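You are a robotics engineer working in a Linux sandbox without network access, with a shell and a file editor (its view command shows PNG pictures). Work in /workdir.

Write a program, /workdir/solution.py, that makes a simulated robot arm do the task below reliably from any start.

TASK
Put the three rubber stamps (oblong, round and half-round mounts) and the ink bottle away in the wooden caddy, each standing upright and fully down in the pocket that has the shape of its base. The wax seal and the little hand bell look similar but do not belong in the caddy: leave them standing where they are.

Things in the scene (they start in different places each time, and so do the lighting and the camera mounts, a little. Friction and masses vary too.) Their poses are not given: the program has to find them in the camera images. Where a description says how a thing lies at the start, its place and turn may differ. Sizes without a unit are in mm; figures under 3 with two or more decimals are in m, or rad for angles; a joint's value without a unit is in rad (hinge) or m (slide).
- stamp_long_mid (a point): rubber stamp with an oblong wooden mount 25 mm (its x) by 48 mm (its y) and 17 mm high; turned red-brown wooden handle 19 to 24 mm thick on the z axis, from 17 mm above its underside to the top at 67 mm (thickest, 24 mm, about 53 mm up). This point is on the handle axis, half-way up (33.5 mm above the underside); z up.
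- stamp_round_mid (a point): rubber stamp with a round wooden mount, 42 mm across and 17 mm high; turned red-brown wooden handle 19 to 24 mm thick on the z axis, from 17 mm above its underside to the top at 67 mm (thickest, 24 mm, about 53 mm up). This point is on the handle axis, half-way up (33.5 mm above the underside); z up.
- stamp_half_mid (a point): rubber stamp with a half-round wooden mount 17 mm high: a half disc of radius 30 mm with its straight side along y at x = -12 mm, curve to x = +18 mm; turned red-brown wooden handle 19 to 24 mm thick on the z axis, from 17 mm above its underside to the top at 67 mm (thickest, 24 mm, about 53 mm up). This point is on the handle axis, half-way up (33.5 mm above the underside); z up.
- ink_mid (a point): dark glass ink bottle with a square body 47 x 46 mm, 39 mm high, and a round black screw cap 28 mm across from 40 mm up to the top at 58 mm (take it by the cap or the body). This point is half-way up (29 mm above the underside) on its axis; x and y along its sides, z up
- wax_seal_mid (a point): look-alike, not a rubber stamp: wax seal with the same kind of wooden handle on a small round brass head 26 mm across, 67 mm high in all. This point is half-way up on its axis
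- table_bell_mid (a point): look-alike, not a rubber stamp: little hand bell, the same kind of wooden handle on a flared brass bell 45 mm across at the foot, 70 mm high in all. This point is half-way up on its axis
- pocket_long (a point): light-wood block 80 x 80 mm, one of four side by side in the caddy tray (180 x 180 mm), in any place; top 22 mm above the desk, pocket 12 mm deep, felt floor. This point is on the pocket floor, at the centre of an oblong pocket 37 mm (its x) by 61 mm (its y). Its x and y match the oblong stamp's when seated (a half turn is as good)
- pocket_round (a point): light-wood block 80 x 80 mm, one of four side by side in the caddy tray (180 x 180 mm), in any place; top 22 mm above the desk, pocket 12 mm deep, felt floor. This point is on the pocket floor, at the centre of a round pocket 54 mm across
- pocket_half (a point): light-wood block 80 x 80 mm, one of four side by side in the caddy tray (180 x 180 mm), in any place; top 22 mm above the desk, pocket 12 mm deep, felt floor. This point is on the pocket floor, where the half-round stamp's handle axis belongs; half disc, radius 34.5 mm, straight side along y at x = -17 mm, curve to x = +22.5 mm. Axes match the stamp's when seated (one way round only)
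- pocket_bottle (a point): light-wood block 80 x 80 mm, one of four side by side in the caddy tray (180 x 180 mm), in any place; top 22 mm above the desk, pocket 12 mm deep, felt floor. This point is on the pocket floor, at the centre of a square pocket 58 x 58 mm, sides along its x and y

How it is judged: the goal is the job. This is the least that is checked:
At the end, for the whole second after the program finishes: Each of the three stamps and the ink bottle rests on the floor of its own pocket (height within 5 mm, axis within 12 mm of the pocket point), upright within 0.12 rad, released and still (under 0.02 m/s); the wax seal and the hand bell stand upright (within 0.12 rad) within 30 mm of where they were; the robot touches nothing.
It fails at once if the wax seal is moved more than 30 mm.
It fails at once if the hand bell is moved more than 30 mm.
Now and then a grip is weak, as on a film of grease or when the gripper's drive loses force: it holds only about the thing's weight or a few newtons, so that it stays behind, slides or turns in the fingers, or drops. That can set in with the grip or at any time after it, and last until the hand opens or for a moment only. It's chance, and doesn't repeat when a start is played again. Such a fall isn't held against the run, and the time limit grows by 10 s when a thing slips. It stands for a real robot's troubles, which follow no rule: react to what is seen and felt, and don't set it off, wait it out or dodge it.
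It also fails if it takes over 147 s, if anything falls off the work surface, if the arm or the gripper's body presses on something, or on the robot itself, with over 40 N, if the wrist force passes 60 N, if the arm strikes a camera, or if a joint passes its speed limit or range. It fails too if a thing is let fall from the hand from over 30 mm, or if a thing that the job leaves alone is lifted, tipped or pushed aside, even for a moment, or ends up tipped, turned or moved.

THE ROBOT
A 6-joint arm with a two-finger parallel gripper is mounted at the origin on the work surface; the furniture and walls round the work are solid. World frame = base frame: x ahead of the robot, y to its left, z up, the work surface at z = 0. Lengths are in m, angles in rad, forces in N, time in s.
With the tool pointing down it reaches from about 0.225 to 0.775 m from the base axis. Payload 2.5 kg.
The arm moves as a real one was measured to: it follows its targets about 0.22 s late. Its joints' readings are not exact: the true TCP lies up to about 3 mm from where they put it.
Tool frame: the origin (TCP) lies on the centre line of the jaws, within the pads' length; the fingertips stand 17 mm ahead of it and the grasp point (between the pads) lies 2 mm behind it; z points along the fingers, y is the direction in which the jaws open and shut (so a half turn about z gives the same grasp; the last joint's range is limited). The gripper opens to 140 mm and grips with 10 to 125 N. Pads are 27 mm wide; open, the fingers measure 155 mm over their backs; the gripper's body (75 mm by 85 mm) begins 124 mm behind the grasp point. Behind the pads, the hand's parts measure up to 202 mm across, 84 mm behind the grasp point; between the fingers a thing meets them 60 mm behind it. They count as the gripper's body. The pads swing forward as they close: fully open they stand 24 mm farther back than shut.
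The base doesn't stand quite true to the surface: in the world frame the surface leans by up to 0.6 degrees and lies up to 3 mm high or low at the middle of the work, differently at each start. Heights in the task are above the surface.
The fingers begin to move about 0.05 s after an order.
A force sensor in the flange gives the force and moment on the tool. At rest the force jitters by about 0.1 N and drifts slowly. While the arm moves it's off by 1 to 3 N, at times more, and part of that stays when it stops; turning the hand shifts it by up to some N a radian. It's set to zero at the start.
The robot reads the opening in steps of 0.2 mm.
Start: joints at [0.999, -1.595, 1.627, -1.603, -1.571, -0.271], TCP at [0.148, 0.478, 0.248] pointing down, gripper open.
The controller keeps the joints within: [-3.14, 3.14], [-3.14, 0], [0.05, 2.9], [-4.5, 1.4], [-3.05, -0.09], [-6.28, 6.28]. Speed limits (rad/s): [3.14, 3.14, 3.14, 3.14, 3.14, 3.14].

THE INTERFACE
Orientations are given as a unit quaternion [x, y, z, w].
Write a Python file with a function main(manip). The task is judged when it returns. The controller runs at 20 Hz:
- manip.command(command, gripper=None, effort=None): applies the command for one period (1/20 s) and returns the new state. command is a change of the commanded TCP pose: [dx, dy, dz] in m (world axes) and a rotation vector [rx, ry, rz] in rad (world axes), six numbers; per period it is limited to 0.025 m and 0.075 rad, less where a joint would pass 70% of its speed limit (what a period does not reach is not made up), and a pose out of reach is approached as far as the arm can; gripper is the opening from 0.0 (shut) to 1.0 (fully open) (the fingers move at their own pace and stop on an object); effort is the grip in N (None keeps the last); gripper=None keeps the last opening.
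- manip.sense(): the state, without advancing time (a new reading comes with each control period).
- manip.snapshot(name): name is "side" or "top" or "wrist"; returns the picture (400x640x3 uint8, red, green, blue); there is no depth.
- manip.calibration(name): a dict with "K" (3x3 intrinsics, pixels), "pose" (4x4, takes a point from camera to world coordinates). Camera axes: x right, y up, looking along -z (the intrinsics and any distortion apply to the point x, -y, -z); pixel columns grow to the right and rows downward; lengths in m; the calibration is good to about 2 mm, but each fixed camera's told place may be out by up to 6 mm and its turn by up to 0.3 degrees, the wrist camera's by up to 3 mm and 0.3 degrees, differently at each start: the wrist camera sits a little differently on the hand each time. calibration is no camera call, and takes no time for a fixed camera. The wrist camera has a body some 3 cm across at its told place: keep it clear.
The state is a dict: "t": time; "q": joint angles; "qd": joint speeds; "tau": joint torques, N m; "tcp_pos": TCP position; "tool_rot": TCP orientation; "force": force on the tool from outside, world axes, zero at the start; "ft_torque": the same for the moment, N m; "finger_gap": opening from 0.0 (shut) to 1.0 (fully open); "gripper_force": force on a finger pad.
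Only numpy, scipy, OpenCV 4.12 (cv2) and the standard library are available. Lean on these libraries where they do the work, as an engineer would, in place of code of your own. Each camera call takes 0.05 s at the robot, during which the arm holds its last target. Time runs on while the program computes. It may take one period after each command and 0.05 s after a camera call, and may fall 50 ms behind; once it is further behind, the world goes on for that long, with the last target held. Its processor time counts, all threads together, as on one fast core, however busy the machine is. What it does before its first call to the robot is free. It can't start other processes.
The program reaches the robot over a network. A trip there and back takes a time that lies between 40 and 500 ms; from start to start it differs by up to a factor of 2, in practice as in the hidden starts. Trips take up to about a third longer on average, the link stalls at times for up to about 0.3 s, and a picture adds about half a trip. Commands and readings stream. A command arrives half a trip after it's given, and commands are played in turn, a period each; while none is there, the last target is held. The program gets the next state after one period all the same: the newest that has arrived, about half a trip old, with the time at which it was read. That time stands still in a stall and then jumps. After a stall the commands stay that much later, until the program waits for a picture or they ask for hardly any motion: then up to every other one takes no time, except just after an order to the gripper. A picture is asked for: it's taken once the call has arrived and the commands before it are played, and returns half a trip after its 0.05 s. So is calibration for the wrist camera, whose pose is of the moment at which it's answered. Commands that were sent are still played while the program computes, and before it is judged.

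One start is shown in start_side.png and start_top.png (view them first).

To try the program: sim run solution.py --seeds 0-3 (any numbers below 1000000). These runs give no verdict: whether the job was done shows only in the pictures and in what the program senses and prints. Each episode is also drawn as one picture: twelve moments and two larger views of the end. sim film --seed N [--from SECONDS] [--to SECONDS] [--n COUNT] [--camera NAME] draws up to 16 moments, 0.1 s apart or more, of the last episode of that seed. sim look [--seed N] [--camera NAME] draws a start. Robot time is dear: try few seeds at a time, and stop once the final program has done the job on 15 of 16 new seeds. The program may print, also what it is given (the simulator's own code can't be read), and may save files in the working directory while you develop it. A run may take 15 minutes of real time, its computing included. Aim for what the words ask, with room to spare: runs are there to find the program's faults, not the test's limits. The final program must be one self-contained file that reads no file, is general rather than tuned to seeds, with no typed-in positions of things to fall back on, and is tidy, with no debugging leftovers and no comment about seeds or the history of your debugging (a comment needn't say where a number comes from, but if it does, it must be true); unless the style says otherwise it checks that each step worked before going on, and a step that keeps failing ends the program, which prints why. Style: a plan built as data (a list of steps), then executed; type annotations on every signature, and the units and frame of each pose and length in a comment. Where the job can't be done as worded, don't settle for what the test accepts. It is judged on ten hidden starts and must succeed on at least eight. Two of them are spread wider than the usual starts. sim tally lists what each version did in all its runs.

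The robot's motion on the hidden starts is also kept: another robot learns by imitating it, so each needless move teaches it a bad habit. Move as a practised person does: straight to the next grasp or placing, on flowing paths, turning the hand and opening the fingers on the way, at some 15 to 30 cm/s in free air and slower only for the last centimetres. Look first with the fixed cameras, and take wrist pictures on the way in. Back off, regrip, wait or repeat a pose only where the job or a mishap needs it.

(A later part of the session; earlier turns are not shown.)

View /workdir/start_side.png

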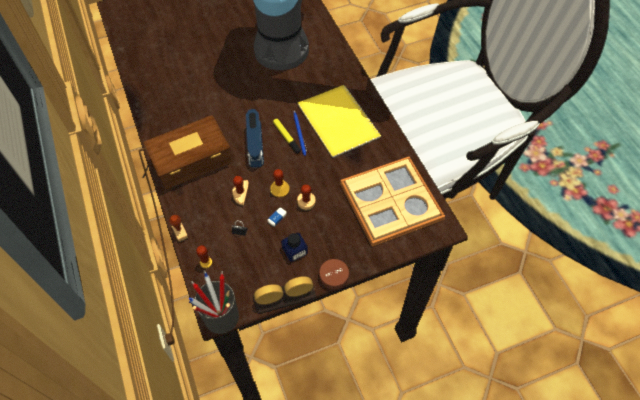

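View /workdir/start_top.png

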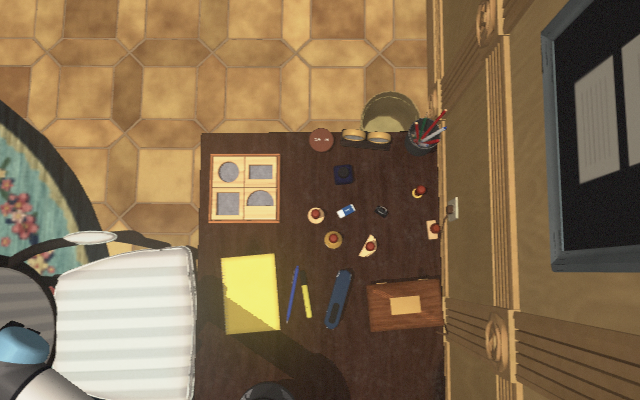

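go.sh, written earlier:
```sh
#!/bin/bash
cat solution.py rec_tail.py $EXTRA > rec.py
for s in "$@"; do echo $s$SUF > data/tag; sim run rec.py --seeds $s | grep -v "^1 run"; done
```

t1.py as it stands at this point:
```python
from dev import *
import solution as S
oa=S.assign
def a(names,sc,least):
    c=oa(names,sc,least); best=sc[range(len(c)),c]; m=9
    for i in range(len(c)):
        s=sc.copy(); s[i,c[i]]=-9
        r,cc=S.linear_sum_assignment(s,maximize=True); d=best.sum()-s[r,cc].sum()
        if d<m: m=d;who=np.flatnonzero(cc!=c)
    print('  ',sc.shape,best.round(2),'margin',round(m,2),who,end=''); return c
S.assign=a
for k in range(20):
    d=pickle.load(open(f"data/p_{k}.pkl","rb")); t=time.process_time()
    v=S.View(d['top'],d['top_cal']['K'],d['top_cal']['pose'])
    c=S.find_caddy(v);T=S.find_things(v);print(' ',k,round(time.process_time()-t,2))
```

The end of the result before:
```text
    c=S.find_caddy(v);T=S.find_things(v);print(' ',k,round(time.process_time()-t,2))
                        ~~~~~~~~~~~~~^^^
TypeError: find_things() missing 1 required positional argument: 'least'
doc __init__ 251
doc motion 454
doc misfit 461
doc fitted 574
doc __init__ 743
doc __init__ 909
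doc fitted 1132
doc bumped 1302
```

```bash
cd /workdir && sed -i 's/find_things(v)/find_things(v,0.55)/' t1.py && python3 t1.py | wc -l && ./go.sh 5 16 && python3 show.py 5 16
```

```text
20
seed 5: ran (40.8 s, 1.01 s of it while the program computed)
  peaks (forces smoothed over 0.04 s; joint_speed as a share of its limit): {'wrist_N': 18.74, 'joint_speed': 0.35}
  printed:
    11.1 s: half-round stamp is in its pocket
    19.2 s: oblong stamp is in its pocket
    28.4 s: ink bottle is in its pocket
    38.3 s: round stamp is in its pocket
    Done: the three stamps and the ink bottle are in their pockets.
seed 5 drawn, picture: /workdir/pics/film_32_5.png
seed 16: ran (38.58 s, 1.07 s of it while the program computed)
  peaks (forces smoothed over 0.04 s; joint_speed as a share of its limit): {'wrist_N': 5.34, 'joint_speed': 0.55}
  printed:
    10.2 s: oblong stamp is in its pocket
    18.4 s: round stamp is in its pocket
    26.9 s: half-round stamp is in its pocket
    36.1 s: ink bottle is in its pocket
    Done: the three stamps and the ink bottle are in their pockets.
seed 16 drawn, picture: /workdir/pics/film_33_16.png
== 5
  0.8-  5.2 approach half-ro [479.  -79.8 118.3] [-39.9   0.   -0. ] gap 51.9 F 0 fz 0.6 | obj [481.3 -81.5  -3.2] yaw -103 tilt 0.0 sc 0.99
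  5.2-  6.8 grasp half-round [481.4 -81.6  50. ] [-40.  -0.   0.] gap 22.3 F 16 fz 3.5 | obj [481.1 -81.2  -4. ] yaw -103 tilt 0.8 inhand [-0.4 -0.  54.2] 62.9 sc 0.97
  6.8-  9.5 carry half-round [582.3  19.9  93.1] [56.4  0.   0. ] gap 22.3 F 15 fz 0.3 | obj [581.6  19.1  39.8] yaw -7 tilt 0.7 inhand [-0.4 -0.  54.3] 63.2 sc 0.97 0.80
  9.5- 10.7 lower half-round [583.7  24.1  65.9] [57.4  0.   0. ] gap 22.3 F 15 fz -0.6 | obj [583.5  23.8  11.6] yaw -6 tilt 0.7 off [-0.1 -0.   5.5] sc 
 10.7- 11.1 release half-rou [583.8  24.1  62.4] [57.4  0.   0. ] gap 50.4 F 0 fz 0.6 | obj [583.   24.2   6.3] yaw -6 tilt 0.9 off [-0.6  0.3  0.3] sc 0.97
 11.1- 13.5 approach oblong  [ 435.7 -213.4  115.1] [20.  0.  0.] gap 51.9 F 0 fz 0.1 | obj [ 438.1 -212.6   -2.5] yaw 92 tilt 0.0 sc 0.94
 13.5- 15.0 grasp oblong sta [ 438.1 -212.7   50.5] [20. -0. -0.] gap 22.8 F 15 fz 3.1 | obj [ 438.  -212.8   -2. ] yaw 92 tilt 1.0 inhand [-0.2  0.  52.7] -71.8 sc 0.96
 15.0- 17.6 carry oblong sta [498.1 114.7  90.9] [102.4  -0.    0. ] gap 22.8 F 15 fz -0.9 | obj [497.9 113.8  38.6] yaw 174 tilt 1.1 inhand [-0.2 -0.  52.7] -71.7 sc 1.00 0.74
 17.6- 18.8 lower oblong sta [498.1 116.1  65.7] [102.4  -0.    0. ] gap 22.8 F 15 fz -0.8 | obj [498.1 115.9  13. ] yaw 174 tilt 1.1 off [-0.1 -0.   6.5] sc 
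 18.8- 19.2 release oblong s [498.2 116.1  61.2] [102.4  -0.   -0. ] gap 50.8 F 0 fz 0.5 | obj [497.9 115.5  10. ] yaw 174 tilt 0.3 off [-0.3 -0.4  3.5] sc 1.00
 19.2- 22.3 approach ink bot [ 447.4 -343.6  124.8] [80. -0.  0.] gap 56.0 F 0 fz 0.0 | obj [ 450.2 -342.8   -5.8] yaw 70 tilt 0.0 sc 0.98
 22.3- 23.9 grasp ink bottle [ 450.2 -342.9   57.4] [80.  0. -0.] gap 25.9 F 16 fz 4.2 | obj [ 450.9 -344.    -5.2] yaw 70 tilt 0.5 inhand [-0.9  0.9 62.8] 9.8 sc 0.94
 23.9- 26.8 carry ink bottle [488.6  34.9 100.7] [93.9 -0.   0. ] gap 25.9 F 15 fz -1.1 | obj [489.3  32.9  38.3] yaw 84 tilt 0.8 inhand [-1.3  1.  63. ] 10.1 sc 0.97 0.93
 26.8- 28.0 lower ink bottle [488.8  35.3  75.8] [94.3 -0.   0. ] gap 25.9 F 15 fz -0.5 | obj [489.8  34.1  12.8] yaw 84 tilt 0.8 off [-0.1  0.   6.2] sc 
 28.0- 28.4 release ink bott [488.9  35.2  71.6] [94.3 -0.   0. ] gap 53.9 F 0 fz 0.2 | obj [490.1  33.9   6.7] yaw 85 tilt 0.5 off [ 0.2 -0.1  0. ] sc 1.00
 28.4- 31.3 approach round s [ 562.1 -382.6  115.3] [90. -0.  0.] gap 51.9 F 0 fz 0.8 | obj [ 564.9 -380.3   -4.8] yaw -2 tilt 0.0 sc 1.00
 31.3- 33.0 grasp round stam [ 565.  -380.3   48.3] [90.  0. -0.] gap 22.0 F 15 fz 1.3 | obj [ 565.1 -380.9   -4.5] yaw -1 tilt 0.8 inhand [-0.6  0.1 52.9] 91.3 sc 0.98
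 33.0- 36.6 carry round stam [579.6 107.8  93.3] [90. -0.  0.] gap 22.0 F 15 fz -0.8 | obj [580.1 106.7  43.3] yaw -1 tilt 0.8 inhand [-0.7  0.5 52.7] 90.9 sc 0.97 0.91
 36.6- 37.8 lower round stam [579.2 107.8  64.2] [90. -0.  0.] gap 22.0 F 15 fz -0.6 | obj [579.8 107.2  11.4] yaw -1 tilt 0.8 off [-0.   0.   6.2] sc 
 37.8- 38.3 release round st [579.3 107.8  59.9] [90.  0. -0.] gap 50.1 F 0 fz 0.5 | obj [579.8 106.5   6. ] yaw -3 tilt 1.2 off [ 0.  -0.7  0.7] sc 0.98
 38.3- 39.5 finish           [579.4 107.8 153.4] [90.  0. -0.] gap 50.1 F 0 fz -0.2 sc 
== 16
  0.5-  4.9 approach oblong  [ 428.7 -130.4  118.4] [10.  0.  0.] gap 51.9 F 0 fz -0.1 | obj [ 429.8 -126.2    1.4] yaw 41 tilt 0.0 sc 0.99
  4.9-  6.4 grasp oblong sta [ 429.9 -126.2   54.6] [10. -0. -0.] gap 22.6 F 15 fz 3.2 | obj [ 430.2 -126.     2.8] yaw 41 tilt 0.5 inhand [ 0.4 -0.1 52. ] -31.4 sc 0.96
  6.4-  8.4 carry oblong sta [514.   15.5  95.5] [-35.6   0.   -0. ] gap 22.5 F 15 fz -0.5 | obj [514.1  14.7  43.9] yaw -4 tilt 0.5 inhand [ 0.6  0.  51.9] -31.2 sc 0.77 0.77 0.76
  8.4-  9.7 lower oblong sta [515.5  18.6  68.2] [-35.1   0.   -0. ] gap 22.5 F 15 fz -0.6 | obj [515.9  18.2  16.3] yaw -4 tilt 0.5 off [-0.1 -0.   6.3] sc 
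  9.7- 10.2 release oblong s [515.5  18.6  64. ] [-35.1   0.   -0. ] gap 50.5 F 0 fz 0.5 | obj [515.6  17.9  12.3] yaw -4 tilt 0.7 off [-0.4 -0.4  2.4] sc 0.85
 10.2- 12.4 approach round s [ 594.1 -242.7  119.6] [-40.   0.   0.] gap 51.9 F 0 fz 0.5 | obj [ 593.9 -238.7    0.8] yaw -1 tilt 0.0 sc 0.99
 12.4- 14.1 grasp round stam [ 594.  -238.8   54. ] [-40.  -0.  -0.] gap 22.0 F 15 fz 3.1 | obj [ 594.2 -238.9    1.7] yaw -1 tilt 0.5 inhand [ 0.2 -0.1 52.4] -38.8 sc 0.99
 14.1- 16.8 carry round stam [603.1  94.1  93.9] [-40.   0.  -0.] gap 22.0 F 15 fz 0.0 | obj [603.8  92.5  42.6] yaw -1 tilt 1.0 inhand [ 1.   0.1 52. ] -38.7 sc 0.99 0.86
 16.8- 17.9 lower round stam [602.7  94.6  68.2] [-40.   0.  -0.] gap 22.0 F 15 fz -0.8 | obj [603.4  93.8  16.2] yaw -1 tilt 1.0 off [-0.1  0.   6.4] sc 
 17.9- 18.4 release round st [602.7  94.6  63.8] [-40.  -0.  -0.] gap 50.1 F 0 fz 0.7 | obj [603.2  94.    9.9] yaw -3 tilt 1.2 off [-0.2  0.2  0. ] sc 0.99
 18.4- 21.3 approach half-ro [ 596.2 -335.2  119.7] [-30.   0.   0.] gap 51.9 F 0 fz 0.5 | obj [ 596.2 -331.7    2.1] yaw -72 tilt 0.0 sc 0.97
 21.3- 22.7 grasp half-round [ 596.3 -331.8   55.3] [-30.  -0.  -0.] gap 22.5 F 15 fz 2.9 | obj [ 596.3 -331.7    2.9] yaw -73 tilt 0.4 inhand [ 0.  -0.1 52.6] 42.6 sc 0.97
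 22.7- 25.3 carry half-round [609.8  10.7  95.2] [38.5  0.   0. ] gap 22.3 F 15 fz -0.4 | obj [610.2  10.1  43.4] yaw -4 tilt 0.7 inhand [ 0.6  0.  52.3] 42.0 sc 0.93 0.70
 25.3- 26.4 lower half-round [608.7   7.8  69. ] [38.1  0.   0. ] gap 22.3 F 15 fz -0.9 | obj [609.2   8.1  16.7] yaw -4 tilt 0.7 off [-0.1  0.1  6.6] sc 
 26.4- 26.9 release half-rou [608.7   7.8  64.4] [38. -0.  0.] gap 50.4 F 0 fz 0.6 | obj [608.9   8.   10.9] yaw -4 tilt 0.6 off [-0.3 -0.1  0.7] sc 0.89
 26.9- 29.7 approach ink bot [ 495.7 -370.   129.4] [89.9 -0.  -0. ] gap 56.0 F 0 fz 0.2 | obj [ 498.8 -371.7    1.1] yaw 28 tilt 0.0 sc 1.00
 29.7- 31.2 grasp ink bottle [ 499.  -371.8   64.3] [90.  0. -0.] gap 25.6 F 16 fz 5.5 | obj [ 498.5 -372.2    1.9] yaw 28 tilt 0.2 inhand [-0.5 -0.5 62.6] 62.0 sc 0.98
 31.2- 34.6 carry ink bottle [521.6  96.3 105.7] [58.  0.  0.] gap 25.6 F 15 fz -1.7 | obj [521.   95.7  46.2] yaw -4 tilt 0.2 inhand [-0.4 -0.4 62.5] 61.7 sc 0.85 0.88
 34.6- 35.7 lower ink bottle [523.2  96.1  78.7] [57.8  0.   0. ] gap 25.6 F 15 fz -1.3 | obj [522.6  95.9  16.1] yaw -4 tilt 0.2 off [-0.2  0.   6.8] sc 
 35.7- 36.1 release ink bott [523.4  96.   74. ] [57.8  0.   0. ] gap 53.6 F 0 fz 0.7 | obj [522.7  95.7   9.6] yaw -4 tilt 0.3 off [-0.1 -0.2  0.2] sc 0.80
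 36.1- 37.2 finish           [523.5  96.  153.4] [57.8 -0.  -0. ] gap 53.6 F 0 fz -0.1 sc
```

```bash
cd /workdir && python3 - <<'E'
import pickle,numpy as np
np.set_printoptions(precision=1,suppress=True)
L=pickle.load(open('data/run_5.pkl','rb'))
for c,g,s in L['cmd']:
    if np.linalg.norm(s['force'])>4.5: print(round(s['t'],2),np.array(s['force']),np.array(s['tcp_pos'])*1000,round(s['finger_gap']*140,1),round(s['gripper_force'],1))
for p in L['pics']:
    print(p['step'],round(p['after']['t'],2),np.array(p['before']['force']),np.array(p['after']['force']))
E
```

View /workdir/pics/film_32_5.png

```text
3.55 [ 4.2 -1.8  0.1] [330.4 173.4 186.3] 51.9 0.0
3.9 [ 4.7 -0.8 -1.5] [376.   96.6 170.8] 51.9 0.0
4.0 [ 5.6 -1.7 -0.2] [389.1  74.5 166.4] 51.9 0.0
4.05 [ 5.6 -2.3  1. ] [395.6  63.5 164.2] 51.9 0.0
4.09 [ 4.7 -2.1  0.4] [401.   54.4 162.3] 51.9 0.0
4.15 [ 4.2 -2.2 -0.2] [408.6  41.5 159.8] 51.9 0.0
4.21 [ 5.8 -2.5  0.7] [416.2  28.7 157.2] 51.9 0.0
4.25 [ 5.4 -1.7  0.8] [421.6  19.5 155.4] 51.9 0.0
4.31 [ 4.5 -2.7  1. ] [429.2   6.6 152.8] 51.9 0.0
4.36 [ 5.7 -2.4  0.9] [435.7  -4.4 150.6] 51.9 0.0
4.4 [ 6.3 -2.8  0.7] [441.2 -13.6 148.7] 51.9 0.0
4.45 [ 5.5 -1.8  1.2] [447.5 -24.4 146.4] 51.9 0.0
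4.5 [ 5.  -3.1  0.2] [453.6 -34.7 143.8] 51.9 0.0
4.55 [ 4.5 -4.6  0.3] [459.1 -44.3 140.9] 51.9 0.0
4.6 [ 5.7 -3.8 -0. ] [463.9 -52.7 137.7] 51.9 0.0
4.65 [ 6.1 -3.3 -0.5] [468.1 -60.  134.5] 51.9 0.0
4.71 [ 5.3 -3.9  0.2] [471.8 -66.8 130.7] 51.9 0.0
4.75 [ 5.1 -3.4  0.3] [473.8 -70.4 128.1] 51.9 0.0
4.8 [ 5.  -4.2 -1. ] [475.6 -73.7 125.4] 51.9 0.0
4.83 [ 5.  -4.  -0.5] [476.4 -75.2 123.8] 51.9 0.0
4.91 [ 4.8 -3.7 -0.6] [477.7 -77.5 121.2] 51.9 0.0
5.22 [ 5.2 -3.7  0.9] [479.  -79.9 118.2] 51.9 0.0
5.27 [ 5.1 -3.4  0.8] [479.1 -80.  118.1] 51.9 0.0
5.32 [ 5.1 -3.5  0.6] [479.1 -80.  118.1] 51.9 0.0
5.38 [ 5.  -3.5  0.7] [479.1 -80.1 118. ] 51.9 0.0
5.42 [ 5.6 -3.5  0.7] [479.1 -80.1 117.8] 51.9 0.0
5.47 [ 5.2 -4.   0.4] [479.2 -80.1 117.3] 51.9 0.0
5.52 [ 5.2 -4.2  0.5] [479.3 -80.2 116.1] 51.9 0.0
5.57 [ 5.5 -4.5  0.5] [479.4 -80.3 114.3] 51.9 0.0
5.6 [ 5.9 -4.4  0.4] [479.6 -80.3 112.5] 51.9 0.0
5.67 [ 4.9 -4.3  0.4] [479.9 -80.5 107.9] 51.9 0.0
5.71 [ 5.5 -4.5  1.6] [480.1 -80.7 104.2] 51.9 0.0
5.77 [ 4.9 -3.8  0.9] [480.4 -80.9  98.3] 51.9 0.0
5.81 [ 4.9 -4.8  1.3] [480.6 -81.   93.6] 51.9 0.0
5.87 [ 5.  -4.1  0.8] [480.9 -81.2  86.9] 51.9 0.0
5.92 [ 4.7 -4.1  0.7] [481.1 -81.3  81.2] 51.9 0.0
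5.95 [ 4.9 -3.9  0.7] [481.1 -81.4  77.6] 51.9 0.0
6.0 [ 5.3 -4.1  0.3] [481.2 -81.4  72.3] 51.9 0.0
6.07 [ 5.7 -4.9  0.2] [481.3 -81.5  66.1] 51.9 0.0
6.12 [ 5.2 -3.8 -0.7] [481.3 -81.5  62.1] 51.9 0.0
6.16 [ 5.2 -4.1  0.1] [481.3 -81.5  59.2] 51.9 0.0
6.22 [ 4.9 -4.2  0.1] [481.2 -81.5  56. ] 51.9 0.0
6.28 [ 5.  -3.8 -0.5] [481.3 -81.5  53.8] 51.9 0.0
6.3 [ 4.8 -4.2 -0.2] [481.3 -81.5  53. ] 51.9 0.0
6.37 [ 5.3 -3.8  0.1] [481.2 -81.5  51.6] 51.9 0.0
6.42 [ 5.1 -3.5  0.3] [481.2 -81.5  51. ] 51.9 0.0
6.47 [ 5.2 -3.7  0.1] [481.2 -81.5  50.5] 49.6 0.0
6.8 [ 5.  -3.7  3.7] [481.5 -81.6  50. ] 22.3 15.5
6.85 [ 5.4 -3.6  3.8] [481.5 -81.6  50. ] 22.3 15.5
6.9 [ 5.1 -3.5  3.9] [481.5 -81.6  50. ] 22.3 15.5
6.95 [ 5.4 -3.5  3.6] [481.5 -81.6  50. ] 22.3 15.5
7.0 [ 5.3 -4.   0.7] [481.4 -81.5  50.1] 22.3 15.4
7.05 [ 5.2 -4.2 -0.9] [481.2 -81.5  50.5] 22.3 15.3
7.11 [ 5.1 -4.1 -1.3] [481.2 -81.4  51.6] 22.3 15.3
7.15 [ 4.7 -4.2 -1.1] [481.1 -81.4  53.1] 22.3 15.3
7.21 [ 4.5 -4.  -1.2] [481.2 -81.4  56. ] 22.3 15.3
7.23 [ 5.  -4.1 -1.6] [481.2 -81.4  57.6] 22.3 15.3
7.31 [ 4.4 -4.2 -1.7] [481.2 -81.5  63.8] 22.3 15.3
7.34 [ 4.6 -4.1 -0.9] [481.3 -81.4  67.2] 22.3 15.3
7.4 [ 5.2 -5.3 -0.7] [481.5 -81.3  73.8] 22.3 15.3
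7.44 [ 4.6 -4.5 -0.4] [481.9 -81.1  78.6] 22.3 15.3
7.47 [ 5.4 -4.4 -0.6] [482.2 -80.9  81.4] 22.3 15.3
7.53 [ 4.8 -4.1 -0.2] [483.4 -79.8  88.5] 22.3 15.3
7.61 [ 4.8 -4.8 -0.5] [485.6 -77.6  95.1] 22.3 15.3
7.65 [ 4.8 -4.3 -0.4] [487.3 -75.9  97.9] 22.3 15.3
7.7 [ 4.8 -4.6 -0.6] [489.8 -73.4 100.5] 22.3 15.3
7.73 [ 5.  -3.4 -0.8] [491.7 -71.5 101.8] 22.3 15.3
7.78 [ 4.6 -3.8 -0.3] [494.8 -68.4 103.2] 22.3 15.3
7.85 [ 4.7 -4.4 -1.1] [499.3 -63.8 104.5] 22.3 15.3
7.91 [ 5.5 -3.8 -0.3] [503.5 -59.6 105.1] 22.3 15.3
7.95 [ 4.9 -2.2 -0.9] [506.5 -56.5 105.4] 22.3 15.3
8.01 [ 5.1 -2.  -0.4] [511.  -52.  105.6] 22.3 15.3
8.06 [ 5.1 -1.7 -0.5] [514.8 -48.2 105.8] 22.3 15.3
8.1 [ 4.2 -1.9 -0.9] [518.  -45.  105.9] 22.3 15.3
8.1 [ 4.2 -1.9 -0.9] [518.  -45.  105.9] 22.3 15.3
8.1 [ 4.2 -1.9 -0.9] [518.  -45.  105.9] 22.3 15.3
8.26 [ 4.8 -0.2 -0.9] [530.3 -32.7 106. ] 22.3 15.3
8.3 [ 4.7 -0.4 -0. ] [533.2 -29.7 106. ] 22.3 15.3
8.35 [ 4.7 -0.7 -0.6] [535.9 -26.9 106. ] 22.3 15.3
15.83 [ 3.9 -2.2 -0.4] [ 438.3 -205.2   88.6] 22.8 14.7
18.86 [-3.2 -3.4  7.4] [498.1 116.1  63.4] 22.8 15.2
18.89 [-5.3 -3.2 15. ] [498.3 115.9  63.2] 22.8 15.9
18.93 [-6.8 -3.5 19.9] [498.6 115.8  63.1] 22.8 16.5
23.93 [-0.9 -0.   4.5] [ 450.2 -342.9   57.4] 25.9 15.7
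23.96 [-1.1  0.1  5.1] [ 450.2 -342.9   57.4] 25.9 15.7
24.02 [-1.1 -0.3  4.7] [ 450.2 -342.9   57.4] 25.9 15.7
24.05 [-1.2  0.1  4.7] [ 450.2 -342.9   57.4] 25.9 15.7
survey 0.52 [-0.  -0.1  0.3] [-0.   0.1 -0.1]
survey 0.75 [-0.   0.1 -0.1] [-0.  -0.  -0.1]
approach half-round stamp 5.17 [ 4.8 -3.7 -0.6] [ 5.2 -3.5  0.6]
grasp half-round stamp 6.75 [ 5.2 -3.7  0.1] [ 5.3 -3.9  3.5]
carry half-round stamp 9.49 [1.5 0.1 0.5] [ 1.2 -0.5  0.3]
release half-round stamp 11.1 [1.3 0.1 0.2] [1.3 0.  0.6]
approach oblong stamp 13.46 [ 3.8 -0.2 -0.8] [ 3.7 -0.9  0.1]
grasp oblong stamp 15.0 [ 3.4 -1.1  0.7] [ 2.5 -0.9  3.1]
carry oblong stamp 17.64 [-1.6 -1.3 -0.5] [-1.7 -1.4 -0.9]
release oblong stamp 19.22 [-6.8 -3.5 19.9] [-1.4 -1.2  0.5]
approach ink bottle 22.27 [-0.1 -0.9  0.3] [0.1 0.2 0. ]
grasp ink bottle 23.88 [-0.6 -0.7  0.1] [-0.9 -0.   4.2]
carry ink bottle 26.77 [-0.6 -0.4 -1.9] [-0.9 -0.8 -1.1]
release ink bottle 28.45 [-1.2 -1.1 -1.5] [-0.8 -0.9  0.2]
approach round stamp 31.33 [-0.8 -0.7  0.3] [-0.8 -0.7  0.8]
grasp round stamp 32.95 [-0.9 -0.9  0.4] [-0.5 -0.9  1.3]
carry round stamp 36.56 [-0.1 -0.  -0.1] [-0.4 -1.4 -0.8]
release round stamp 38.28 [-1.3 -0.5  1.6] [-0.9 -0.7  0.5]
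finish  39.45 [-1.  -0.6  0.7] [-0.9 -0.8 -0.2]
```

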